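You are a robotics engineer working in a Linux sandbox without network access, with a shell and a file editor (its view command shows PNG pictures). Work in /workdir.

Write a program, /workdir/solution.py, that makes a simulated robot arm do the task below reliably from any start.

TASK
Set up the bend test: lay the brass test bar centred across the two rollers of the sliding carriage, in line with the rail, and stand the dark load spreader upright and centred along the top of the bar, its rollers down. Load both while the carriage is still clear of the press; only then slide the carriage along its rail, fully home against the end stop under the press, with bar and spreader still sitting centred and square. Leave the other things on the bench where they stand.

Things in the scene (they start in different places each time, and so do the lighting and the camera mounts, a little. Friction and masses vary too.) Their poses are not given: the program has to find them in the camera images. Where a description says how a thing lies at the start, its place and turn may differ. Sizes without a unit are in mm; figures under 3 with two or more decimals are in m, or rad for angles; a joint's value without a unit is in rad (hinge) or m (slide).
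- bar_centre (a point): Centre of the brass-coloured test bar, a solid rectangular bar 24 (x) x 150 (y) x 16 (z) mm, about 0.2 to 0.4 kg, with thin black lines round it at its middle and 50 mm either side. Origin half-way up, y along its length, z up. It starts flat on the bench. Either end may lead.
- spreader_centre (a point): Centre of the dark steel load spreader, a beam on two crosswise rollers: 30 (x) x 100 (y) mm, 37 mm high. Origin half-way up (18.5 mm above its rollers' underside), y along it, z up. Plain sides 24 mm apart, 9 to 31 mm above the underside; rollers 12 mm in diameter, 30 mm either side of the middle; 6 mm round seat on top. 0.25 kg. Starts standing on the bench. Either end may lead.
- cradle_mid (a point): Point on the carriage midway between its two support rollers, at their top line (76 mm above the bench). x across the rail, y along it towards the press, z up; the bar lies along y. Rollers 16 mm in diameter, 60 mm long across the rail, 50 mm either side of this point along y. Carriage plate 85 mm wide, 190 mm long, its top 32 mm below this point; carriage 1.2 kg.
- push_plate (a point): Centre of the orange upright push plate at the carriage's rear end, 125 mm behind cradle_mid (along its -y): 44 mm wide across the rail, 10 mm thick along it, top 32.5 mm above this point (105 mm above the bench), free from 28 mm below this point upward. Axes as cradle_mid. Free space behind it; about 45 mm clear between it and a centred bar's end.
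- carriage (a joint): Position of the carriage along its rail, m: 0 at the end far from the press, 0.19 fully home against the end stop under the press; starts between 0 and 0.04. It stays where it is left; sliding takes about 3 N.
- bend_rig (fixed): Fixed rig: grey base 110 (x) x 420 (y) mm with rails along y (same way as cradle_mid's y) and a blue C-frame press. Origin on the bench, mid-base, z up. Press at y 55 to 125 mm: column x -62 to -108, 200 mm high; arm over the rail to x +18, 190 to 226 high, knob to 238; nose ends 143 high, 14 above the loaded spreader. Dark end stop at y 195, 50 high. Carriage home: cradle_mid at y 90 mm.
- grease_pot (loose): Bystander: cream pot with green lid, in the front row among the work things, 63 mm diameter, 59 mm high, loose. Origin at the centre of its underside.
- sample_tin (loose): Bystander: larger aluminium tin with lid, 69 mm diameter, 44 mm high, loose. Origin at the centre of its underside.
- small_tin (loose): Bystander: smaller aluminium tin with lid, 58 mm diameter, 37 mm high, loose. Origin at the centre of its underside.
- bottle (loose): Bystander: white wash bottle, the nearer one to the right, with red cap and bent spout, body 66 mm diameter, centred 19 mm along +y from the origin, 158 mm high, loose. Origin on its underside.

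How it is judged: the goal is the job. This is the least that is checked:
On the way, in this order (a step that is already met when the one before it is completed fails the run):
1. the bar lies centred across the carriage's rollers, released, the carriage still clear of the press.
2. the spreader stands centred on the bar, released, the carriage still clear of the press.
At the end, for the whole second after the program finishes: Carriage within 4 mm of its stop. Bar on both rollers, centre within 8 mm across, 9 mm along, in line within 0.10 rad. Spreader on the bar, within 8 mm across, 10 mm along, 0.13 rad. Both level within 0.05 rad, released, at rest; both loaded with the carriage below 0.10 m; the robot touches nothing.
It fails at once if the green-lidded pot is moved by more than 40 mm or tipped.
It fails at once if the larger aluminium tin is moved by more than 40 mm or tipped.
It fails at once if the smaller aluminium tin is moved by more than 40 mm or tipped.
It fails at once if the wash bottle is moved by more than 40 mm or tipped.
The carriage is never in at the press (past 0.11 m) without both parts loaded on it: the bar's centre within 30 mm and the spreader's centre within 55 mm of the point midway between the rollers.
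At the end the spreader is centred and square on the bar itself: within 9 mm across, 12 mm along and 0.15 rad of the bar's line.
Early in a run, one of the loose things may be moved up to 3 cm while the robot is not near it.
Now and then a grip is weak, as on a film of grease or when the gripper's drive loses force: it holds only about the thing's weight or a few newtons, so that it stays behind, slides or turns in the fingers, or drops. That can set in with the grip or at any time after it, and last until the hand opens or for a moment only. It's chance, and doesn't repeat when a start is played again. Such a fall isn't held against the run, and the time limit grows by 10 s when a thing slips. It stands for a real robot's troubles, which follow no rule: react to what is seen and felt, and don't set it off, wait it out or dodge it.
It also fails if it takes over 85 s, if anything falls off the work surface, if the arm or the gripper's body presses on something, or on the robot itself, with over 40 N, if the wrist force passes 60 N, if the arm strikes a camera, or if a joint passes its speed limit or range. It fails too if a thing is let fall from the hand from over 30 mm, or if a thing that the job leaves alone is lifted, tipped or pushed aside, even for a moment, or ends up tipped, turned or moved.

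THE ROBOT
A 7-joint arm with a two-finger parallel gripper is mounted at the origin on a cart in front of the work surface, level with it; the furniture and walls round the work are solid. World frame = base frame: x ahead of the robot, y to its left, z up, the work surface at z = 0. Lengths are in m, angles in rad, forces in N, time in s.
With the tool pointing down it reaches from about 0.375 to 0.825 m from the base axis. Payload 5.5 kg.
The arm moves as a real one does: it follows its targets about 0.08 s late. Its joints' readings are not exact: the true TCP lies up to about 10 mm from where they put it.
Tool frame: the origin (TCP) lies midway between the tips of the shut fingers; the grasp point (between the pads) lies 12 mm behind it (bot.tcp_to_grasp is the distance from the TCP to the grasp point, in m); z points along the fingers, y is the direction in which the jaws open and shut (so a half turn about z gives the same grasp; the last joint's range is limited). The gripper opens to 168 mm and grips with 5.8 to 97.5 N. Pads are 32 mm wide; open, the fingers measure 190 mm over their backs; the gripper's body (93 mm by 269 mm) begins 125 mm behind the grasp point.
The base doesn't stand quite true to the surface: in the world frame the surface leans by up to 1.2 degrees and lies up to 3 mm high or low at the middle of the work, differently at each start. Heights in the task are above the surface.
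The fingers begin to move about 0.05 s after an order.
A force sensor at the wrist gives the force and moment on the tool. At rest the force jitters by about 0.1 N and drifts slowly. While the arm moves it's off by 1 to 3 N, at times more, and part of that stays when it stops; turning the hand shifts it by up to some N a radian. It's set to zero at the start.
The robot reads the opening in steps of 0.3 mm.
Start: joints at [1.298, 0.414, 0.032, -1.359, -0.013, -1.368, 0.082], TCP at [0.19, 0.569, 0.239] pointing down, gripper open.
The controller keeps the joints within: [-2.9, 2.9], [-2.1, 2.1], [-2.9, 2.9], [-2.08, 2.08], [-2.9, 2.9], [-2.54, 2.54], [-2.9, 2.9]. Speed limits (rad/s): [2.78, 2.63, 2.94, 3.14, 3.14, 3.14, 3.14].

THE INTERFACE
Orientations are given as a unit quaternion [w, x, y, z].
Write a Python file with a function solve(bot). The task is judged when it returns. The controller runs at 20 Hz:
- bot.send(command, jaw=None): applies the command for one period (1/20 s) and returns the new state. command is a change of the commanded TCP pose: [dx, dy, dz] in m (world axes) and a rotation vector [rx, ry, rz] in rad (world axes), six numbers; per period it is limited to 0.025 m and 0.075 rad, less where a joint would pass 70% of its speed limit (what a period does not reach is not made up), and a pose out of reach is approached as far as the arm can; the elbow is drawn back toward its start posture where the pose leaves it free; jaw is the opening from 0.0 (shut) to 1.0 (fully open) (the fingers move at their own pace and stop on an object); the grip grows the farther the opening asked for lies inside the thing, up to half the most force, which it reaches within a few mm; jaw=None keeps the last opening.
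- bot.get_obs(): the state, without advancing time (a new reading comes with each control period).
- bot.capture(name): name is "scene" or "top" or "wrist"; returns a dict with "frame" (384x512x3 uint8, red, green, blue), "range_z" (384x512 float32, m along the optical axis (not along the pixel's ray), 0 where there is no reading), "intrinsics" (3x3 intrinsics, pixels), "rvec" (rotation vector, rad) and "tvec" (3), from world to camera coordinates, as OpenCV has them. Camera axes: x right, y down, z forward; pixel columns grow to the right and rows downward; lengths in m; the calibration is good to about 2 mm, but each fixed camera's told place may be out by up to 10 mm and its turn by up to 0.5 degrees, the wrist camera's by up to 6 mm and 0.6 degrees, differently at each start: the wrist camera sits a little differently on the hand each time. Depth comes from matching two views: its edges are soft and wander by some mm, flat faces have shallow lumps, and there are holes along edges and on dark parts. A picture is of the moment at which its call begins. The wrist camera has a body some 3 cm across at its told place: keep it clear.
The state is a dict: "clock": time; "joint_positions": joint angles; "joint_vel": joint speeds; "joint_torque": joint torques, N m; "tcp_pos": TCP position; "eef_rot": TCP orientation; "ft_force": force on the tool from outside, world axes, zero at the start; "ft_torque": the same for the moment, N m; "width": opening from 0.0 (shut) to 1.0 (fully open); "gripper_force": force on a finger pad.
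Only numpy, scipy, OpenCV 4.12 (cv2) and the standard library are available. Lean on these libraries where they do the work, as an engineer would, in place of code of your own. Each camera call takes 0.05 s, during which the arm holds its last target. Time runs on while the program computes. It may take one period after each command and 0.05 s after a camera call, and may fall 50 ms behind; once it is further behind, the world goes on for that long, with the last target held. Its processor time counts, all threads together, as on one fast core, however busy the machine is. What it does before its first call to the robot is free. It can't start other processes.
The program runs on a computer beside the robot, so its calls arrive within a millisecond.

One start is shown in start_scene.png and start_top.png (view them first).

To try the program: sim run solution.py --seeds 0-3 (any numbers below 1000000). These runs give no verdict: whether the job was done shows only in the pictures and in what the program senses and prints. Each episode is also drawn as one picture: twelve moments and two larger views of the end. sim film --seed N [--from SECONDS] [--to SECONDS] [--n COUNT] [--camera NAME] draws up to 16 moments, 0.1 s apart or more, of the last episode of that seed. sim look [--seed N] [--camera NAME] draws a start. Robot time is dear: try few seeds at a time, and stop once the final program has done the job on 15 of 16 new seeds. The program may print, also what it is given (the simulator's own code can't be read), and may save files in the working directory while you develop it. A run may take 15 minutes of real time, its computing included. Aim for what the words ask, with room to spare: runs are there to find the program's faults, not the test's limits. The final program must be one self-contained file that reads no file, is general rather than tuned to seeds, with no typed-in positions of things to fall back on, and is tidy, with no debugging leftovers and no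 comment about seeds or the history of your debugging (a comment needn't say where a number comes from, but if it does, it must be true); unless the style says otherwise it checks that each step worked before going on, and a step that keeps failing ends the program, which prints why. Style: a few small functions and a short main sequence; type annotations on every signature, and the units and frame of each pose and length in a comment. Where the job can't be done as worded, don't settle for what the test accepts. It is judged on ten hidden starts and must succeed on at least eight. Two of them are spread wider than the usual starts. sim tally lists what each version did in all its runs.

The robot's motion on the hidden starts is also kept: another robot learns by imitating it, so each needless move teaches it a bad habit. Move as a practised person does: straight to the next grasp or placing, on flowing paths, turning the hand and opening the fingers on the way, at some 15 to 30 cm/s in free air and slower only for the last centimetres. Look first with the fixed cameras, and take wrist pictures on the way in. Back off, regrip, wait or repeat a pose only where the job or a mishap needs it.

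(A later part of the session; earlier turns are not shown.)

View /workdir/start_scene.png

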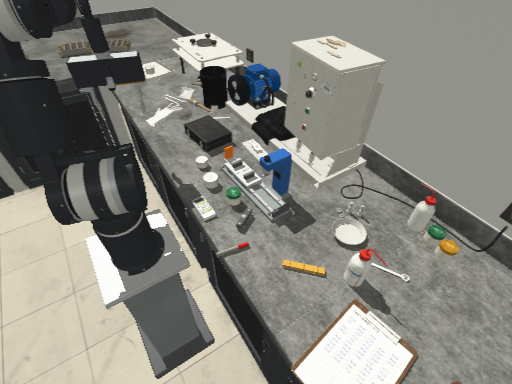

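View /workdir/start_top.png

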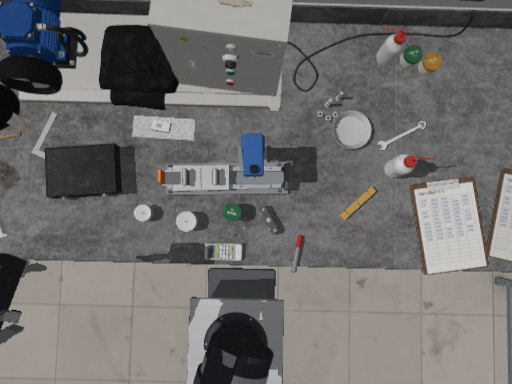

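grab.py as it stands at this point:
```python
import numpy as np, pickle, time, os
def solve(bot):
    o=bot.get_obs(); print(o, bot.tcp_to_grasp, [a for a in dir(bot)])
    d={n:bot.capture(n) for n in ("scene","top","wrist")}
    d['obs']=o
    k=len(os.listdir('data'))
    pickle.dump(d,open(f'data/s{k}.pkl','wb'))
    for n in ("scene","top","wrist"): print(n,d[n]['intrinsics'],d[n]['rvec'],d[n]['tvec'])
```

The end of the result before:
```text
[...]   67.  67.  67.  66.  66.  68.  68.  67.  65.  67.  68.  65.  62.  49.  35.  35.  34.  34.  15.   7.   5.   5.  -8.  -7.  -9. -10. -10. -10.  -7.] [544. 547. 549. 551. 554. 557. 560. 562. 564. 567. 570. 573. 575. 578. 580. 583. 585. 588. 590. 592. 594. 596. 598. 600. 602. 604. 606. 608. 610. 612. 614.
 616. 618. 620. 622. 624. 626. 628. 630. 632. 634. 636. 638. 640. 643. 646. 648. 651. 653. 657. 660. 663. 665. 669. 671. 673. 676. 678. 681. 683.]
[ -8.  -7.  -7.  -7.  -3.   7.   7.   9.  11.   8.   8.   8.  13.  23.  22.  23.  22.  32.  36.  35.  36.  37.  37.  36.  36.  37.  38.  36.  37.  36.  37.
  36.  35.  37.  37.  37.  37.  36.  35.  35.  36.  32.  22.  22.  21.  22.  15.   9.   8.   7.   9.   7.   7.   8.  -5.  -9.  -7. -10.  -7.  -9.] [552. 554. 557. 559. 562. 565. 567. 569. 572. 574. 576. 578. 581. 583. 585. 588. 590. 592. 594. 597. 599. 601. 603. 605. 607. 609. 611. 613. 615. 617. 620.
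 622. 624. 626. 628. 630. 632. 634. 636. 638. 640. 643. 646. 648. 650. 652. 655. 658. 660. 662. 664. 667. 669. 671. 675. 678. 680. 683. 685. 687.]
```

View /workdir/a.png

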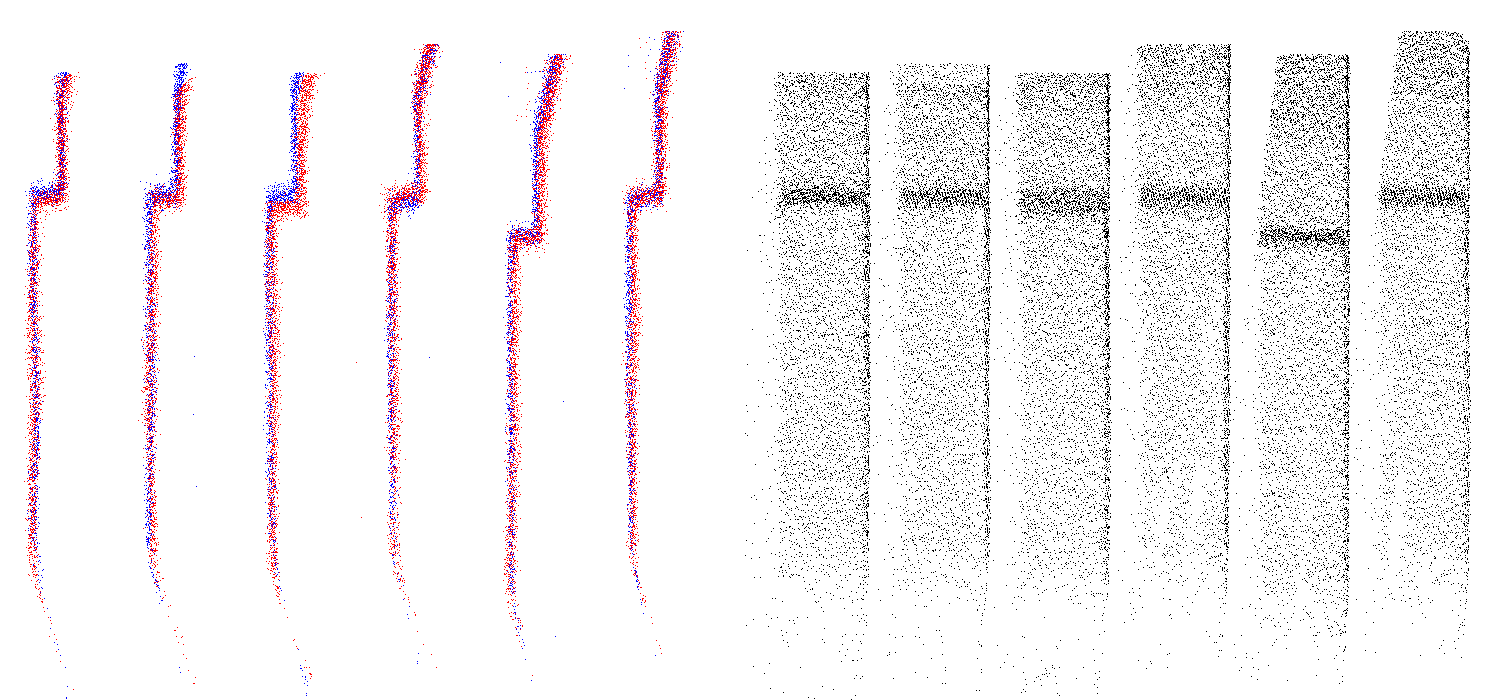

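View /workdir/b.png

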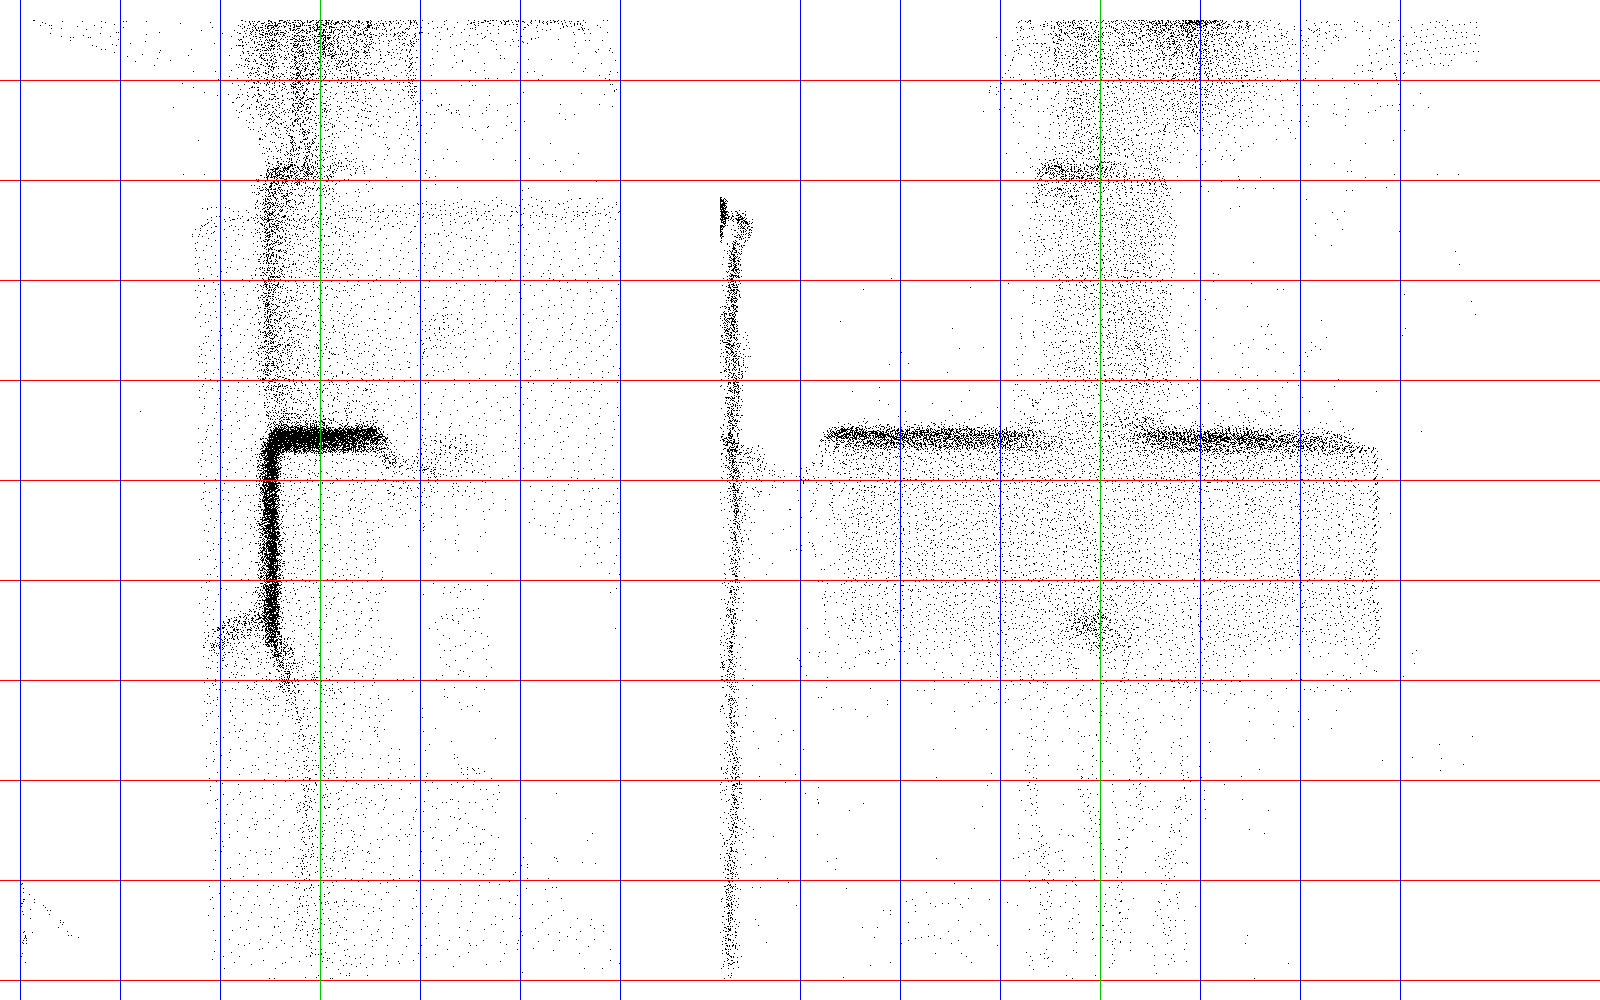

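```bash
cd /workdir; cat > solution.py <<'E'
"""Set up the bend test: bar on the rollers, spreader on the bar, carriage home.

Lengths are in m, angles in rad, forces in N and times in s throughout. Frames:
  world   the robot's base frame, as its joint readings give it
  bench   the world frame levelled to the bench top, so that z is the height above it
  hand    origin at the TCP, x towards the wrist camera, y across the jaws, z up the fingers
  part    origin in the middle of a part's underside, x along it, z up
  cradle  origin at cradle_mid, x along the rail towards the press, z up
A Pose is [x, y, z, yaw, pitch, roll], a Frame the same as a 4x4 matrix, and a Path has
rows of a hand Pose (world) followed by the speed allowed there (m/s).
"""
from __future__ import annotations

from dataclasses import dataclass
from itertools import product
from typing import Any, Callable

import cv2
import numpy as np
from scipy.ndimage import gaussian_filter1d
from scipy.optimize import least_squares
from scipy.spatial import ConvexHull
from scipy.spatial.transform import Rotation
from scipy.special import expit

cv2.setNumThreads(1)
Array = Pose = Frame = Path = np.ndarray

PERIOD = 0.05                  # s
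FAST, TOUCH = 0.28, 0.012      # m/s in free air, and when feeling for contact
ACCEL = 0.6                    # m/s^2
TURN_ARM = 0.25                # m of path that a turn of 1 rad counts for
STROKE = 0.168                 # m, jaws fully open
PART_WIDTH = 0.024             # m between the gripped sides of either part
OPENINGS = (0.050, 0.042, 0.035)  # m, jaws on the way to a part, widest first
BUMP = 28.0                    # N at the wrist that ends any move
TRIES = 4
CELL = 0.003                   # m, side of a cell of the height map
MAP_LOW, MAP_CELLS = np.array([0.1, -0.8]), (300, 540)  # its corner (m, bench) and size
CRADLE_HEIGHT = 0.076          # m above the bench
PLATE_BACK = 0.130             # m from cradle_mid back to the push plate's rear face
FINGER_HALF = 0.016            # m, half a finger's width along hand x


class Mishap(Exception):
    """A step went wrong in a way that is worth another try."""


class Failure(Exception):
    """The job cannot be finished."""


@dataclass(frozen=True)
class Layer:
    """A thing's outline at one height, in its own frame (m)."""
    z: float        # height of the cut
    ceiling: float  # whatever is seen above this height hides the cut
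    boxes: tuple[tuple[float, float, float], ...]  # centre x, half length, half width


@dataclass(frozen=True)
class Part:
    """A part to be loaded; lengths in m, heights in the part frame."""
    name: str
    length: float
    top: float      # height of the flat top face
    tips: float     # height at which the fingertips hold it
    outline: tuple[Layer, ...]


BAR = Part("bar", 0.150, 0.016, 0.0035, (Layer(0.010, 0.024, ((0, 0.075, 0.012),)),))
SPREADER = Part("spreader", 0.100, 0.031, 0.013, (Layer(0.023, 0.042, ((0, 0.050, 0.012),)),))
CARRIAGE = (Layer(-0.038, -0.026, ((0, 0.095, 0.0425), (-0.110, 0.020, 0.026))),  # plate
            Layer(-0.012, 0.005, ((-0.050, 0.008, 0.029), (0.050, 0.008, 0.029))),  # rollers
            Layer(0.020, 0.036, ((-0.125, 0.005, 0.022),)))  # push plate


# ---------------------------------------------------------------- geometry

def frame(pose: Pose) -> Frame:
    """The Frame of a Pose, or the Frames of an array of Poses."""
    pose = np.asarray(pose, float)
    out = np.zeros(pose.shape[:-1] + (4, 4))
    out[..., :3, :3] = Rotation.from_euler("ZYX", pose[..., 3:6]).as_matrix()
    out[..., :3, 3], out[..., 3, 3] = pose[..., :3], 1
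    return out


def at(x: float = 0, y: float = 0, z: float = 0, yaw: float = 0, pitch: float = 0) -> Frame:
    """The Frame shifted by x, y, z (m) and turned by yaw, pitch (rad)."""
    return frame([x, y, z, yaw, pitch, 0])


def wrap(angle: Any, period: float = 2 * np.pi) -> Any:
    """The angle (rad) brought within half a period of zero."""
    return (angle + period / 2) % period - period / 2


def pose_of(f: Frame) -> Pose:
    """The Pose of Frame(s), with yaw within half a turn of the bearing, as the last joint is."""
    pose = np.concatenate([f[..., :3, 3], Rotation.from_matrix(f[..., :3, :3]).as_euler("ZYX")], -1)
    bearing = np.arctan2(pose[..., 1], pose[..., 0])
    pose[..., 3] = bearing + wrap(pose[..., 3] - bearing)
    return pose


def apply(f: Frame, points: Array) -> Array:
    """Points (n x 3, m) given in the Frame(s) f, expressed in f's parent frame."""
    return points @ np.swapaxes(f[..., :3, :3], -1, -2) + f[..., None, :3, 3]


def grid(*axes: Any) -> Array:
    """Every combination of the given coordinates, one to a row."""
    return np.stack(np.meshgrid(*axes, indexing="ij"), -1).reshape(-1, len(axes)).astype(float)


def outline_distance(layer: Layer, xy: Array) -> Array:
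    """Signed distance (m, negative inside) of points in the thing's frame from its outline."""
    return np.min([np.maximum(abs(xy[..., 0] - x) - length, abs(xy[..., 1]) - width)
                   for x, length, width in layer.boxes], axis=0)


def finger_hull(opening: float) -> Array:
    """Points (m, hand frame) on the fingers at the given opening (m)."""
    across = np.linspace(-FINGER_HALF, FINGER_HALF, 7)
    side = np.vstack([grid(across, [0, 0.011], [0, 0.015, 0.03]), grid(across, [0.014], [0.05]),
                      grid(across[::2], [0.019], [0.07, 0.09, 0.11])]) + [0, opening / 2, 0]
    return np.vstack([side, side * [1, -1, 1]])


BODY_HULL = np.vstack([  # m, hand frame: jaw slides, body, wrist camera
    grid([-0.03, 0, 0.03], np.linspace(-0.135, 0.135, 15), [0.136]),
    grid([-0.063, 0.032], np.linspace(-0.135, 0.135, 15), [0.155, 0.21]),
    grid([0.06, 0.09], [-0.005, 0.04], [0.215])])


# ---------------------------------------------------------------- motion

class Arm:
    """Streams paths to the robot, carrying its speed over from one path to the next."""

    def __init__(self, bot: Any) -> None:
        self.bot, self.state, self.speed = bot, bot.get_obs(), 0.0
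        self.pose = pose_of(self.hand())  # commanded hand pose, world

    def hand(self) -> Frame:
        """The measured hand frame (world)."""
        out = at(*self.state["tcp_pos"])
        tool = Rotation.from_quat(self.state["eef_rot"], scalar_first=True)
        out[:3, :3] = tool.as_matrix() * [1, -1, -1]
        return out

    def opening(self) -> float:
        """The measured gap between the pads (m)."""
        return self.state["width"] * STROKE

    def step(self, pose: Pose, opening: float | None = None) -> None:
        """Command a hand pose (world) and a jaw opening (m) for one period."""
        turn = Rotation.from_euler("ZYX", pose[3:6]) * Rotation.from_euler("ZYX", self.pose[3:]).inv()
        command = np.r_[pose[:3] - self.pose[:3], turn.as_rotvec()]
        self.state = self.bot.send(command, None if opening is None else opening / STROKE)
        self.pose = pose[:6].copy()

    def follow(self, path: Path, leave: float = 0, opening: float | None = None,
               until: Callable[[], bool] = lambda: False) -> Path:
        """Go along a path until `leave` m of it remain or `until` holds; return what remains."""
        s, done = run_of(path), 0.0
        limit = np.sqrt(np.minimum.accumulate((path[:, 6] ** 2 + 2 * ACCEL * s)[::-1])[::-1]
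                        - 2 * ACCEL * s)
        while done < s[-1] - leave:
            ahead = done + self.speed * PERIOD / 2
            self.speed = min(self.speed + ACCEL * PERIOD, np.interp(ahead, s, limit))
            done = min(done + self.speed * PERIOD, s[-1])
            self.step(sample(path, s, done), opening)
            if np.linalg.norm(self.state["ft_force"]) > BUMP:
                self.halt()
                raise Mishap("the hand met something")
            if until():
                break
        return np.vstack([sample(path, s, done), path[s > done]])

    def halt(self) -> None:
        """Stop where the hand is now."""
        self.speed = 0.0
        self.step(pose_of(self.hand()))

    def set_jaws(self, opening: float) -> None:
        """Stand while the fingers go to an opening (m) or close on a part."""
        self.speed = 0.0
        for count in range(30):
            before = self.opening()
            self.step(self.pose, opening)
            stalled = count >= 2 and abs(self.opening() - before) < 0.0005
            if stalled or abs(self.opening() - opening) < 0.003:
                return


def run_of(path: Path) -> Array:
    """Distance (m) along a path at each row, turning included."""
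    steps = np.diff(path[:, :6], axis=0) * [1, 1, 1, TURN_ARM, TURN_ARM, TURN_ARM]
    return np.r_[0, np.cumsum(np.linalg.norm(steps, axis=1))]


def sample(path: Path, run: Array, s: Any) -> Array:
    """The path's row(s) at distance(s) s (m) along it."""
    return np.stack([np.interp(s, run, column) for column in path.T], -1)


def rounded(corners: Array, radius: float, end_speed: float = 0.025) -> Path:
    """A path through hand poses (world), its corners rounded by about `radius` (m)."""
    run = run_of(corners)
    s, spacing = np.linspace(0, run[-1], 200, retstep=True)
    pad = min(int(4 * radius / spacing) + 1, 199)
    rows = np.pad(sample(corners, run, s), ((pad, pad), (0, 0)), "reflect", reflect_type="odd")
    rows = gaussian_filter1d(rows, pad / 4, axis=0)[pad:-pad]
    run = run_of(rows)
    return np.c_[rows, np.minimum(FAST, end_speed + 3.5 * (run[-1] - run))]


def bend(path: Path, goal: Pose) -> Path:
    """The path bent, mostly over its first half, so that it ends at a new goal (world)."""
    run = run_of(path)
    share = np.clip(run / (0.65 * run[-1]), 0, 1)
    return path + np.outer(share ** 2 * (3 - 2 * share), np.r_[goal - path[-1, :6], 0])


# ---------------------------------------------------------------- seeing

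@dataclass
class View:
    """One picture, in the bench frame that was fitted to it."""
    hsv: Array
    points: Array   # rows x columns x 3 (m, bench); NaN where unread or on the robot
    bench: Frame    # that bench frame, in the world
    project: Array  # 3 x 4, from it to pixels
    in_hand: Array  # n x 3 (m, hand frame), all the points that were read


def camera_points(shot: dict) -> tuple[Array, Frame]:
    """A picture's points (n x 3, m, camera frame; NaN if unread) and the camera's told frame."""
    k, depth = shot["intrinsics"], cv2.medianBlur(shot["range_z"], 3)
    depth[depth == 0] = np.nan
    rows, columns = np.indices(depth.shape, np.float32)
    points = np.dstack([(columns - k[0, 2]) / k[0, 0] * depth, (rows - k[1, 2]) / k[1, 1] * depth, depth])
    to_camera = at(*np.ravel(shot["tvec"]))
    to_camera[:3, :3] = cv2.Rodrigues(np.asarray(shot["rvec"], float))[0]
    return points.reshape(-1, 3), np.linalg.inv(to_camera)


def mount_error(arm: Arm) -> Frame:
    """The shift (hand frame) that puts the wrist camera's view of the open pads where they are."""
    points, camera = camera_points(arm.bot.capture("wrist"))
    x, y, z = apply(np.linalg.inv(arm.hand()) @ camera, points).T
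    seen = []
    for side in (1, -1):
        out = side * y - arm.opening() / 2
        pad = (abs(out) < 0.009) & (abs(z - 0.022) < 0.014)
        face = np.median(out[pad & (abs(x) < 0.008)])
        ledge = (abs(out - face - 0.0015) < 0.0006) & (abs(z - 0.045) < 0.009) & (abs(x) < 0.008)
        flank = (abs(out - face - 0.005) < 0.003) & (abs(z - 0.025) < 0.012) & (abs(x - 0.016) < 0.009)
        seen.append([np.median(x[flank]) - FINGER_HALF, side * face, np.median(z[ledge]) - 0.045])
    if not np.isfinite(seen).all():
        raise Failure("the wrist camera does not show the fingers")
    return at(*-np.mean(seen, axis=0))


def fit_bench(points: Array, guess: Frame) -> Frame:
    """The bench frame (world) from world points, starting from a guess at it."""
    height = apply(np.linalg.inv(guess), points)[:, 2]
    near = abs(height) < 0.035
    if near.sum() < 100:
        return guess
    points, error = points[near], height[near] - np.median(height[near])
    terms = np.c_[points[:, :2], np.ones(len(points))]
    for band in (0.012, 0.006, 0.004, 0.003, 0.0025):
        keep = abs(error) < band
        plane = np.linalg.lstsq(terms[keep], points[keep, 2], rcond=None)[0]
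        error = points[:, 2] - terms @ plane
    return frame([0, 0, plane[2], 0, -np.arctan(plane[0]), np.arctan(plane[1])])


def take_view(arm: Arm, name: str, mount: Frame, bench: Frame, holding: bool = False) -> View:
    """Take a picture, level it, and blank out the robot and any part that it holds."""
    arm.state = arm.bot.get_obs()
    hand, shot = arm.hand(), arm.bot.capture(name)
    points, camera = camera_points(shot)
    if name == "wrist":
        camera = hand @ mount @ np.linalg.inv(hand) @ camera
    sparse = apply(camera, points[::41])
    bench = fit_bench(sparse[np.hypot(sparse[:, 0], sparse[:, 1]) < 0.95], bench)
    in_hand = apply(np.linalg.inv(hand) @ camera, points)
    points = apply(np.linalg.inv(bench) @ camera, points)
    x, y, z = abs(in_hand[:, 0]), abs(in_hand[:, 1]), in_hand[:, 2]
    robot = (x < 0.035) & (y < arm.opening() / 2 + 0.035) & (z > -0.008)
    robot |= (x < 0.1) & (y < 0.16) & (z > 0.12)
    robot |= holding & (x < 0.11) & (y < 0.02) & (z > -0.03)
    robot |= (points[:, 2] > 0.26) & (points[:, 0] ** 2 + points[:, 1] ** 2
                                      < (np.hypot(*hand[:2, 3]) + 0.2) ** 2)
    size = shot["range_z"].shape
    points = points.reshape(*size, 3)
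    points[cv2.dilate(robot.reshape(size).astype(np.uint8), np.ones((9, 9))) > 0] = np.nan
    project = shot["intrinsics"] @ (np.linalg.inv(camera) @ bench)[:3]
    return View(cv2.cvtColor(shot["frame"], cv2.COLOR_RGB2HSV), points, bench, project, in_hand)


def coloured(view: View, low: int, high: int) -> Array:
    """Mask of the strongly coloured pixels within a range of OpenCV hues."""
    return cv2.inRange(view.hsv, (low, 90, 35), (high, 255, 255)) > 0


def blobs(view: View, mask: Array) -> list[Array]:
    """The points (n x 3, m, bench) of each sizeable patch of a mask within the arm's reach."""
    mask = mask & (np.hypot(view.points[..., 0], view.points[..., 1]) < 0.9)
    _, labels, stats, _ = cv2.connectedComponentsWithStats(mask.astype(np.uint8))
    points, labels = view.points[mask], labels[mask]
    return [points[labels == i] for i in range(1, len(stats)) if stats[i, cv2.CC_STAT_AREA] >= 30]


def extent(points: Array) -> tuple[Frame, float, float]:
    """A patch's frame on the bench (x along it), its length and its width (m)."""
    variances, axes = np.linalg.eigh(np.cov(points[:, :2].T))
    width, length = np.sqrt(12 * variances)
    return at(*points[:, :2].mean(0), 0, np.arctan2(axes[1, 1], axes[0, 1])), length, width


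def cut(view: View, layer: Layer, guess: Frame, xs: Array, ys: Array) -> tuple[Array, Array]:
    """On a grid (m) in the guessed frame: how filled the layer is, and where it can be seen."""
    height = view.points[..., 2] - guess[2, 3]
    step = xs[1] - xs[0]
    plane = np.array([[step, 0, xs[0]], [0, step, ys[0]], [0, 0, layer.z], [0, 0, 1]])
    masks = np.dstack([height > layer.z, height < layer.ceiling]).astype(np.uint8) * 255
    flat = cv2.warpPerspective(masks, view.project @ guess @ plane, (len(xs), len(ys)),
                               flags=cv2.INTER_LINEAR | cv2.WARP_INVERSE_MAP)
    return flat[..., 0].astype(np.float32) / 255, flat[..., 1] == 255


def locate(view: View, layers: tuple[Layer, ...], guess: Frame, reach: float = 0.04) -> Frame | None:
    """Fit an outline within `reach` (m) of a guess (bench); None if it is not seen there."""
    step, ring = 0.002, 0.009
    slack = round(reach / step)
    xs, ys = (np.arange(-n - slack, n + slack + 1) * step for n in (72, 28))
    xy = np.dstack(np.meshgrid(xs, ys))
    cuts, score = [cut(view, layer, guess, xs, ys) for layer in layers], 0
    for layer, (filled, seen) in zip(layers, cuts):
        d = outline_distance(layer, xy[slack:-slack, slack:-slack])
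        template = (-np.sign(d) * (abs(d) < ring)).astype(np.float32)
        score = score + cv2.matchTemplate((2 * filled - 1) * seen, template, cv2.TM_CCORR)
    fit = np.r_[(np.array(cv2.minMaxLoc(score)[3]) - slack) * step, 0]

    def local(p: Array, points: Array) -> Array:
        c, s = np.cos(p[2]), np.sin(p[2])
        return (points - p[:2]) @ np.array([[c, -s], [s, c]])

    def misfit(p: Array, soft: float) -> Array:
        return np.concatenate([expit(-outline_distance(layer, local(p, points)) / soft) - filled
                               for layer, points, filled in rims])

    for soft in (0.002, 0.0008):
        rims, whole = [], 0
        for layer, (filled, seen) in zip(layers, cuts):
            rim = abs(outline_distance(layer, local(fit, xy))) < ring
            rims.append((layer, xy[rim & seen], filled[rim & seen]))
            whole += rim.sum()
        if sum(len(rim[2]) for rim in rims) < 0.3 * whole:
            return None
        fit = least_squares(misfit, fit, args=(soft,), x_scale=[1, 1, 15], ftol=1e-4, max_nfev=10).x
    if np.mean(abs(misfit(fit, 0.0008)) > 0.6) > 0.12:
        return None
    return guess @ at(fit[0], fit[1], 0, fit[2])


def search_part(view: View, part: Part) -> Frame | None:
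    """The part's frame (bench), looked for all over the bench top."""
    height, layer, brass = view.points[..., 2], part.outline[0], coloured(view, 14, 38)
    mask = (height > layer.z) & (height < layer.ceiling) & (brass if part is BAR else ~brass)
    patches = [(abs(length - part.length) + abs(width - PART_WIDTH), guess)
               for guess, length, width in map(extent, blobs(view, mask))]
    for error, guess in sorted(patches, key=lambda patch: patch[0]):
        if error < 0.035 and (found := locate(view, part.outline, guess, 0.01)) is not None:
            return found
    return None


def search_rig(view: View) -> tuple[Frame, float]:
    """The cradle frame (bench) and how far (m) the carriage is from home."""
    height = view.points[..., 2]
    presses = blobs(view, coloured(view, 95, 125) & (abs(height - 0.226) < 0.012))
    for guess, length, width in map(extent, blobs(view, (height > 0.037) & (height < 0.09))):
        if abs(length - 0.21) > 0.05 or abs(width - 0.08) > 0.025:
            continue
        for press, turn in product(presses, (0, np.pi)):
            turned = guess @ at(z=CRADLE_HEIGHT, yaw=turn)
            if np.linalg.norm(apply(np.linalg.inv(turned), press).mean(0)[:2] - [0.18, 0.045]) > 0.09:
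                continue
            if (cradle := locate(view, CARRIAGE, turned, 0.03)) is not None:
                return cradle, np.percentile(apply(np.linalg.inv(cradle), press)[:, 0], [5, 95]).mean()
    raise Failure("the rig is not to be seen")


def held_frame(view: View, part: Part) -> Frame:
    """The frame of the part in the hand (hand frame), from its top face and its near end."""
    x, y, z = view.in_hand.T
    xz = view.in_hand[(abs(y) < 0.008) & (x > -0.05) & (x < 0.13) & (abs(z - 0.01) < 0.07)][:, ::2]
    face = xz[(abs(xz[:, 0]) < 0.04) & (xz[:, 1] > -0.02)]
    for _ in range(3):
        if len(face) < 200:
            raise Mishap(f"the {part.name} is not between the fingers")
        dx, dz, x0, z0 = cv2.fitLine(face[::4].astype(np.float32), cv2.DIST_L1, 0, 1e-4, 1e-3).ravel()
        line = at(x0, 0, z0, 0, wrap(-np.arctan2(dz, dx), np.pi))
        along, up = ((xz - [x0, z0]) @ line[:3:2, :3:2]).T
        face = xz[abs(up) < 0.0025]
    end = np.percentile(along[abs(up) < 0.0025], 99.7) + 0.0007
    return line @ at(end - part.length / 2, 0, -part.top)


# ---------------------------------------------------------------- the bench as last seen

class Scene:
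    """Where things stand, kept in the top camera's bench frame.

    `bench` places that frame in the world. Each wrist picture renews it, so it is true near the hand.
    """

    def __init__(self, arm: Arm) -> None:
        self.arm, self.mount, self.shift = arm, mount_error(arm), np.zeros(3)
        view = take_view(arm, "top", self.mount, at())
        self.bench = self.top_bench = view.bench
        self.heights = np.zeros(MAP_CELLS, np.float32)  # m above the bench
        self.record(view, np.zeros(3))
        self.cradle, self.travel = search_rig(view)
        self.parts = {part: search_part(view, part) for part in (BAR, SPREADER)}
        for part, found in self.parts.items():
            if found is None:
                raise Failure(f"the {part.name} is not to be seen")

    def record(self, view: View, shift: Array) -> None:
        """Overwrite the height map wherever a view, offset by `shift` (m), shows the bench."""
        points = view.points[view.points[..., 2] > -0.05] - shift
        cells = ((points[:, :2] - MAP_LOW) / CELL).astype(int)
        inside = (cells[:, 0] >= 0) & (cells[:, 1] >= 0) & (cells[:, 0] < MAP_CELLS[0]) & (cells[:, 1] < MAP_CELLS[1])
        new = np.full(MAP_CELLS, -1, np.float32)
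        np.maximum.at(new.ravel(), cells[inside] @ [MAP_CELLS[1], 1], points[inside, 2].astype(np.float32))
        new = np.where(new > -1, new, cv2.dilate(new, np.ones((2, 2))))
        self.heights = np.where(new > -1, new * (new > 0.007), self.heights)

    def glance(self, part: Part) -> None:
        """Renew the map, and the part's place if it shows, from the top camera."""
        view = take_view(self.arm, "top", self.mount, self.top_bench)
        self.record(view, np.zeros(3))
        found = locate(view, part.outline, self.parts[part])
        if found is not None:
            self.parts[part] = found

    def look(self, holding: bool = False) -> View:
        """Take a wrist picture."""
        return take_view(self.arm, "wrist", self.mount, self.bench, holding)

    def align(self, view: View, layers: tuple[Layer, ...], known: Frame) -> Frame | None:
        """Find a thing near its known frame in a wrist view, and line the map up on it."""
        found = locate(view, layers, at(*self.shift) @ known)
        if found is None:
            return None
        if np.linalg.norm(found[:3, 3] - known[:3, 3]) < 0.022:  # any farther, and it has moved
            self.shift = found[:3, 3] - known[:3, 3]
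        self.bench = view.bench @ at(*self.shift)
        self.record(view, self.shift)
        return at(*-self.shift) @ found

    def erase(self, part: Part) -> None:
        """Take a part off the height map."""
        corners = apply(self.parts[part], np.array([[1, 1, 0], [1, -1, 0], [-1, -1, 0], [-1, 1, 0]])
                        * [part.length / 2 + 0.008, 0.02, 0])
        mask = np.zeros(MAP_CELLS, np.uint8)
        cv2.fillConvexPoly(mask, ((corners[:, :2] - MAP_LOW) / CELL).astype(np.int32)[:, ::-1], 1)
        self.heights[(mask > 0) & (self.heights < self.parts[part][2, 3] + part.top + 0.012)] = 0

    def grown(self) -> list[Array]:
        """The height map with everything on it widened by 0, 1, 2 ... 10 cells."""
        maps = [self.heights]
        for i in range(10):
            shape = cv2.MORPH_CROSS if i % 2 else cv2.MORPH_RECT
            maps.append(cv2.dilate(maps[-1], cv2.getStructuringElement(shape, (3, 3))))
        return maps

    def headroom(self, hands: Frame, hull: Array, maps: list[Array]) -> Array:
        """Least height (m) of a hull (hand frame) above each map, for each hand frame (world)."""
        points = apply(np.linalg.inv(self.bench) @ hands, hull)
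        cells = np.ravel_multi_index([((points[..., i] - MAP_LOW[i]) / CELL).astype(int) for i in (0, 1)],
                                     MAP_CELLS, mode="clip")
        return np.array([(points[..., 2] - heights.take(cells)).min(-1) for heights in maps])


# ---------------------------------------------------------------- planning

def route(scene: Scene, goal: Pose, hull: Array, lift: float, drop: float) -> Path:
    """The shortest clear arc to a hand pose (world): `lift` m up, across, and `drop` m down."""
    start, obstacles, options = scene.arm.pose, scene.grown()[-1:], []
    u = np.linspace(0, 1, 40)
    bearing = np.interp(u, [0, 1], [np.arctan2(p[1], p[0]) for p in (start, goal)])
    radius = np.interp(u, [0, 1], [np.hypot(*p[:2]) for p in (start, goal)])
    for bow in np.array([0, 0.05, 0.1, 0.15, 0.22]) * np.linalg.norm(goal[:2] - start[:2]):
        r = radius - bow * 4 * u * (1 - u)
        if r.min() < min(0.41, radius.min()):
            break
        poses = start + np.outer(np.minimum(u / 0.9, 1), goal - start)
        poses[:, 0], poses[:, 1] = r * np.cos(bearing), r * np.sin(bearing)
        z = poses[:, 2] + 0.03 - scene.headroom(frame(poses), hull, obstacles)[0]
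        z[[0, -1]] = np.maximum(z[[0, -1]], [start[2] + lift, goal[2] + drop])
        ridge = np.sort(ConvexHull(np.c_[np.r_[u, 0, 1], np.r_[z, -1, -1]]).vertices)[:-2]
        poses[:, 2] = np.interp(u, u[ridge], z[ridge])
        options.append(np.vstack([start, poses, goal]))
    return rounded(min(options, key=lambda corners: run_of(corners)[-1]), 0.028)


def awkwardness(scene: Scene, hands: Frame, maps: list[Array]) -> Array:
    """A cost for each hand frame (world) from the body's lack of room and the arm's limits."""
    poses, wrists = pose_of(hands), apply(hands, np.array([[0, 0, 0.42]]))[:, 0]
    twist = abs(wrap(poses[:, 3] - np.arctan2(wrists[:, 1], wrists[:, 0])))
    beyond = (twist > 2.65) | (abs(np.hypot(wrists[:, 0], wrists[:, 1]) - 0.6) > 0.215)
    room = scene.headroom(hands, BODY_HULL, [maps[i] for i in (1, 3, 5, 7)])
    return 60 * beyond + np.array([100, 20, 4, 1.5]) @ (room < np.c_[[0.004, 0.008, 0.012, 0.015]])


def plan_grasp(scene: Scene, part: Part, seat: Frame, yaw: float) -> tuple[Frame, float]:
    """The hand's frame on the part (part frame) and the opening (m) to come in with.

    Central, upright and near the hand's `yaw` (world) if there is room for that, both where the
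    part lies and on its seat (bench); otherwise shifted along the part or leaning.
    """
    scene.erase(part)
    maps = scene.grown()
    along, turn, lean = grid(np.array([0, 1, -1, 2, -2, 3, -3]) * part.length / 14, [0, np.pi],
                             [0, 0.15, -0.15, 0.3, -0.3, 0.45, -0.45]).T
    tips = part.tips + FINGER_HALF * abs(np.sin(lean))
    grasps = frame(np.c_[along, 0 * along, tips, turn, lean, 0 * along])
    hands = scene.bench @ scene.parts[part] @ grasps
    yaws = pose_of(hands)[:, 3]
    seated = [scene.bench @ seat @ at(yaw=half) @ grasps for half in (0, np.pi)]
    cost = (awkwardness(scene, hands, maps) + 40 * abs(along) + 5 * abs(lean) + 0.5 * abs(yaws - yaw)
            + np.min([awkwardness(scene, s, maps) + 0.5 * abs(pose_of(s)[:, 3] - yaws) for s in seated], 0))
    cost = [cost + narrowness + np.array([100, 10, 3, 0.6])
            @ (scene.headroom(hands, finger_hull(opening), maps[:4]) < 0.001)
            for opening, narrowness in zip(OPENINGS, (0, 0.5, 2))]
    width, best = np.unravel_index(np.argmin(cost), np.shape(cost))
    if np.min(cost) >= 100:
        raise Mishap(f"there is no room to grasp the {part.name}")
    return grasps[best], OPENINGS[width]


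def plan_seating(scene: Scene, seat: Frame, held: Frame, yaw: float) -> Pose:
    """The hand pose (world), near `yaw`, that puts a held part (hand frame) on its seat (bench)."""
    hands = np.array([scene.bench @ seat @ at(yaw=half) @ np.linalg.inv(held) for half in (0, np.pi)])
    poses = pose_of(hands)
    return poses[np.argmin(awkwardness(scene, hands, scene.grown()) + 0.5 * abs(poses[:, 3] - yaw))]


def retarget(scene: Scene, path: Path, goal: Pose, hull: Array) -> Path:
    """What is left of a path, led to a new goal (world)."""
    if run_of(np.array([path[-1, :6], goal]))[-1] < 0.04:
        return bend(path, goal)
    return route(scene, goal, hull, 0, min(run_of(path)[-1], 0.12))


# ---------------------------------------------------------------- the job

def seat_of(scene: Scene, part: Part) -> Frame:
    """Where the part belongs (bench)."""
    return scene.cradle if part is BAR else scene.parts[BAR] @ at(z=BAR.top)


def pick(scene: Scene, part: Part, lift: float) -> Frame:
    """Go to the part, looking on the way in, and grip it. Returns its frame in the hand."""
    arm, path = scene.arm, None
    for leave in (0.38, 0.125, 0):
        yaw = arm.pose[3] if path is None else path[-1, 3]
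        grasp, opening = plan_grasp(scene, part, seat_of(scene, part), yaw)
        goal = pose_of(scene.bench @ scene.parts[part] @ grasp)
        hull = np.vstack([finger_hull(opening), BODY_HULL])
        path = route(scene, goal, hull, lift, 0.12) if path is None else retarget(scene, path, goal, hull)
        path = arm.follow(path, leave, opening)
        if leave > 0.2:
            scene.glance(part)
        elif leave:
            found = scene.align(scene.look(), part.outline, scene.parts[part])
            if found is None:
                raise Mishap(f"the {part.name} is not where it was")
            scene.parts[part] = found
    arm.set_jaws(0)
    check_grip(arm, part)
    return np.linalg.inv(grasp)


def check_grip(arm: Arm, part: Part) -> bool:
    """Raise a Mishap if the jaws are not a part's width apart."""
    if abs(arm.opening() - PART_WIDTH) > 0.004:
        raise Mishap(f"the {part.name} is not in the grip")
    return False


def feel(arm: Arm, path: Path, direction: Array, force: float) -> bool:
    """Follow a path until a force (N) builds up along a direction (world); True if it did."""
    readings = [arm.state["ft_force"] @ direction]

    def touched() -> bool:
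        readings.append(arm.state["ft_force"] @ direction)
        return readings[-1] - np.median(readings[-10:]) > force

    arm.follow(path, until=touched)
    met = readings[-1] - np.median(readings[-10:]) > force
    arm.halt()
    return met


def place(scene: Scene, part: Part, held: Frame) -> None:
    """Carry the part to its seat, correct by a wrist picture, set it down by feel and let go."""
    arm = scene.arm
    underside = apply(held, grid(np.linspace(-0.5, 0.5, 7) * part.length, [-0.012, 0.012], [0]))
    hull = np.vstack([finger_hull(PART_WIDTH), BODY_HULL, underside])
    goal = plan_seating(scene, seat_of(scene, part), held, arm.pose[3])
    path = arm.follow(route(scene, goal, hull, 0.06, 0.085), 0.08, until=lambda: check_grip(arm, part))
    view = scene.look(holding=True)
    held = held_frame(view, part)
    find_cradle(scene, view)
    goal = plan_seating(scene, seat_of(scene, part), held, goal[3]) - [0, 0, 0.005, 0, 0, 0]
    path = retarget(scene, path, goal, hull)
    run = run_of(path)
    path[:, 6] = np.clip(4 * (run[-1] - run - 0.005), TOUCH, FAST)
    path = arm.follow(path, 0.012, until=lambda: check_grip(arm, part))
    if not feel(arm, path, np.array([0, 0, 1]), 4):
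        print(f"no contact felt under the {part.name}")
    arm.set_jaws(OPENINGS[0])


def find_cradle(scene: Scene, view: View) -> None:
    """Renew the cradle's frame from a wrist view; parts that ride on it go with it."""
    found = scene.align(view, CARRIAGE, scene.cradle)
    if found is None:
        raise Mishap("the carriage is not where it was")
    for part, known in scene.parts.items():
        if known[2, 3] >= CRADLE_HEIGHT - 0.001:
            scene.parts[part] = found @ np.linalg.inv(scene.cradle) @ known
    scene.cradle = found


def rise(arm: Arm, height: float, opening: float | None = None) -> None:
    """Go straight up by `height` (m), ready to flow into the next move."""
    path = rounded(np.array([arm.pose, arm.pose + [0, 0, height + 0.02, 0, 0, 0]]), 0.01, 0.1)
    arm.follow(path, 0.02, opening)


def check_seated(scene: Scene, part: Part) -> None:
    """On the way up from the part, see that it sits centred and square."""
    rise(scene.arm, 0.045)
    view = scene.look()
    find_cradle(scene, view)
    seat = seat_of(scene, part)
    found = locate(view, part.outline, at(*scene.shift) @ seat)
    if found is None:
        raise Mishap(f"the {part.name} is not on its seat")
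    scene.parts[part] = at(*-scene.shift) @ found
    error = pose_of(np.linalg.inv(seat) @ scene.parts[part])
    print(f"{part.name}: {error[0] * 1e3:.1f} mm along, {error[1] * 1e3:.1f} mm across, "
          f"{wrap(error[3], np.pi):.3f} rad")
    if max(abs(error[:2])) > 0.0045 or abs(wrap(error[3], np.pi)) > 0.05:
        raise Mishap(f"the {part.name} sits off centre")


def recover(scene: Scene, part: Part) -> None:
    """Let go, rise, and find the part again."""
    scene.arm.halt()
    scene.arm.set_jaws(OPENINGS[0])
    rise(scene.arm, 0.1)
    found = scene.align(scene.look(), part.outline, scene.parts[part])
    if found is None:
        raise Failure(f"the {part.name} is lost")
    scene.parts[part] = found


def load(scene: Scene, part: Part) -> None:
    """Put a part on its seat, trying again after a mishap."""
    for _ in range(TRIES):
        try:
            place(scene, part, pick(scene, part, 0 if part is BAR else 0.04))
            check_seated(scene, part)
            return
        except Mishap as mishap:
            print(mishap)
            recover(scene, part)
    raise Failure(f"the {part.name} could not be loaded in {TRIES} tries")


def push_home(scene: Scene) -> None:
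    """Push the carriage to its end stop with the edge of the shut fingers, and withdraw."""
    arm = scene.arm
    gap, beyond = 0.014, 0.012  # m short of the plate at first, and past home at most
    contact = scene.cradle @ at(-PLATE_BACK - FINGER_HALF, 0, 0.008)
    start = plan_seating(scene, contact @ at(-gap), at(), arm.pose[3])
    rail = np.r_[(scene.bench @ contact)[:3, 0], 0, 0, 0]
    path = route(scene, start, np.vstack([finger_hull(0), BODY_HULL]), 0.015, 0.06)
    arm.follow(path, opening=0)
    s = np.linspace(0, gap + scene.travel + beyond, 200)
    home = gap + scene.travel
    speed = np.interp(s, [gap + 0.006, gap + 0.03, home - 0.04, home - 0.006], [0.05, 0.15, 0.15, TOUCH])
    path = arm.follow(np.c_[start + np.outer(s, rail), speed], beyond + 0.012)
    met = feel(arm, path, -rail[:3], 6)
    short = home - (arm.hand()[:3, 3] - start[:3]) @ rail[:3]
    print(f"end stop felt: {met}, {short * 1e3:.1f} mm short of where it was expected")
    back = arm.pose - 0.025 * rail
    arm.follow(rounded(np.array([arm.pose, back, back + [0, 0, 0.06, 0, 0, 0]]), 0.01))
    if not met or abs(short) > 0.009:
        raise Failure("the carriage did not come up against its end stop")


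def solve(bot: Any) -> None:
    """Load the bar, load the spreader, slide the carriage home."""
    try:
        scene = Scene(Arm(bot))
        load(scene, BAR)
        load(scene, SPREADER)
        push_home(scene)
    except (Failure, Mishap) as why:
        print(f"stopped: {why}")
E
cat > off.py <<'E'
import pickle,time,numpy as np,solution as S,cv2
np.set_printoptions(precision=4,suppress=True,linewidth=160)
class B:
    def __init__(s,d): s.d=d
    def get_obs(s): return s.d['obs']
    def capture(s,n): return s.d[n]
ims=[]
for k in range(6):
    b=B(pickle.load(open(f'data/s{k}.pkl','rb')));t=time.time();sc=S.Scene(S.Arm(b));t1=time.time()
    print(k,'mount',sc.mount[:3,3]*1e3,'cradle',S.pose_of(sc.cradle)[:4],sc.travel,'t',t1-t)
    for p in(S.BAR,S.SPREADER):
        t=time.time();g,o=S.plan_grasp(sc,p,sc.cradle,1.25);t1=time.time()
        path=S.route(sc,S.pose_of(sc.bench@sc.parts[p]@g),np.vstack([S.finger_hull(o),S.BODY_HULL]),0,.12);t2=time.time();sc.glance(p)
        print('  ',p.name,S.pose_of(sc.parts[p])[:4],S.pose_of(g),o,'len',S.run_of(path)[-1].round(2),path[:,2].max().round(2),np.array([t1-t,t2-t1,time.time()-t2]))
    ims.append(cv2.applyColorMap(np.clip(sc.heights[::-1,::-1]*1200,0,255).astype(np.uint8),cv2.COLORMAP_TURBO))
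cv2.imwrite('a.png',np.vstack([np.hstack(ims[:3]),np.hstack(ims[3:])]))
E
OMP_NUM_THREADS=1 python3 off.py
```

View /workdir/a.png

```text
0 mount [-0.4743 -1.8511 -2.2256] cradle [ 0.5739  0.0878  0.076  -1.538 ] 0.18571438064320725 t 0.28491663932800293
   bar [ 0.4802 -0.4073  0.     -2.4367] [-0.0107 -0.      0.0082 -3.1416  0.3     0.    ] 0.05 len 1.2 0.26 [0.0512 0.011  0.1198]
   spreader [0.3524 0.4005 0.     1.0019] [0.    0.    0.013 0.    0.    0.   ] 0.05 len 0.37 0.24 [0.0192 0.0142 0.0831]
1 mount [ 2.2741 -5.9771 -1.1594] cradle [ 0.61    0.0097  0.076  -1.4396] 0.1757693955037264 t 0.2429046630859375
   bar [0.5026 0.1942 0.     3.2723] [ 0.      0.      0.0035 -3.1416  0.      0.    ] 0.05 len 0.69 0.24 [0.0223 0.0118 0.0737]
   spreader [ 0.4406 -0.21    0.     -3.483 ] [ 0.      0.      0.013  -3.1416  0.      0.    ] 0.05 len 1.04 0.24 [0.0164 0.0101 0.0793]
2 mount [ 2.9867 -0.2716 -1.6971] cradle [ 0.5228 -0.0159  0.076  -1.6942] 0.1555470607420451 t 0.22736263275146484
   bar [ 0.4693 -0.3729  0.     -3.5813] [ 0.      0.      0.0035 -3.1416  0.      0.    ] 0.05 len 1.29 0.27 [0.0156 0.0093 0.0765]
   spreader [0.4631 0.2615 0.     2.7378] [-0.0214 -0.      0.0154 -3.1416  0.15    0.    ] 0.05 len 0.72 0.24 [0.0184 0.0115 0.0817]
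3 mount [ 4.2876 -0.4778  1.1377] cradle [ 0.6201 -0.0441  0.076  -1.6683] 0.16451229090721362 t 0.23146414756774902
   bar [0.4656 0.0904 0.     1.1659] [0.     0.     0.0035 0.     0.     0.    ] 0.05 len 0.67 0.24 [0.018  0.0115 0.0832]
   spreader [0.5403 0.2455 0.     0.7909] [0.    0.    0.013 0.    0.    0.   ] 0.05 len 0.61 0.24 [0.0241 0.0127 0.0853]
4 mount [-1.7623 -1.5171  4.3248] cradle [ 0.6167  0.049   0.076  -1.6735] 0.16547365753849688 t 0.22652602195739746
   bar [0.4336 0.2685 0.     3.0005] [ 0.      0.      0.0035 -3.1416  0.      0.    ] 0.05 len 0.65 0.24 [0.015  0.012  0.0786]
   spreader [ 0.4316 -0.0767  0.     -2.9691] [ 0.0143  0.      0.013  -3.1416  0.      0.    ] 0.042 len 0.87 0.24 [0.0181 0.0088 0.0713]
5 mount [-4.6048 -0.05    2.3572] cradle [ 0.606   0.1762  0.076  -1.6184] 0.18842261849445063 t 0.27487969398498535
   bar [ 0.3782 -0.4178  0.      2.2392] [ 0.      0.      0.0035 -3.1416  0.      0.    ] 0.05 len 1.31 0.24 [0.0225 0.0143 0.0859]
   spreader [ 0.447  -0.2269  0.      1.3869] [0.    0.    0.013 0.    0.    0.   ] 0.05 len 0.97 0.24 [0.0189 0.0103 0.0837]
```

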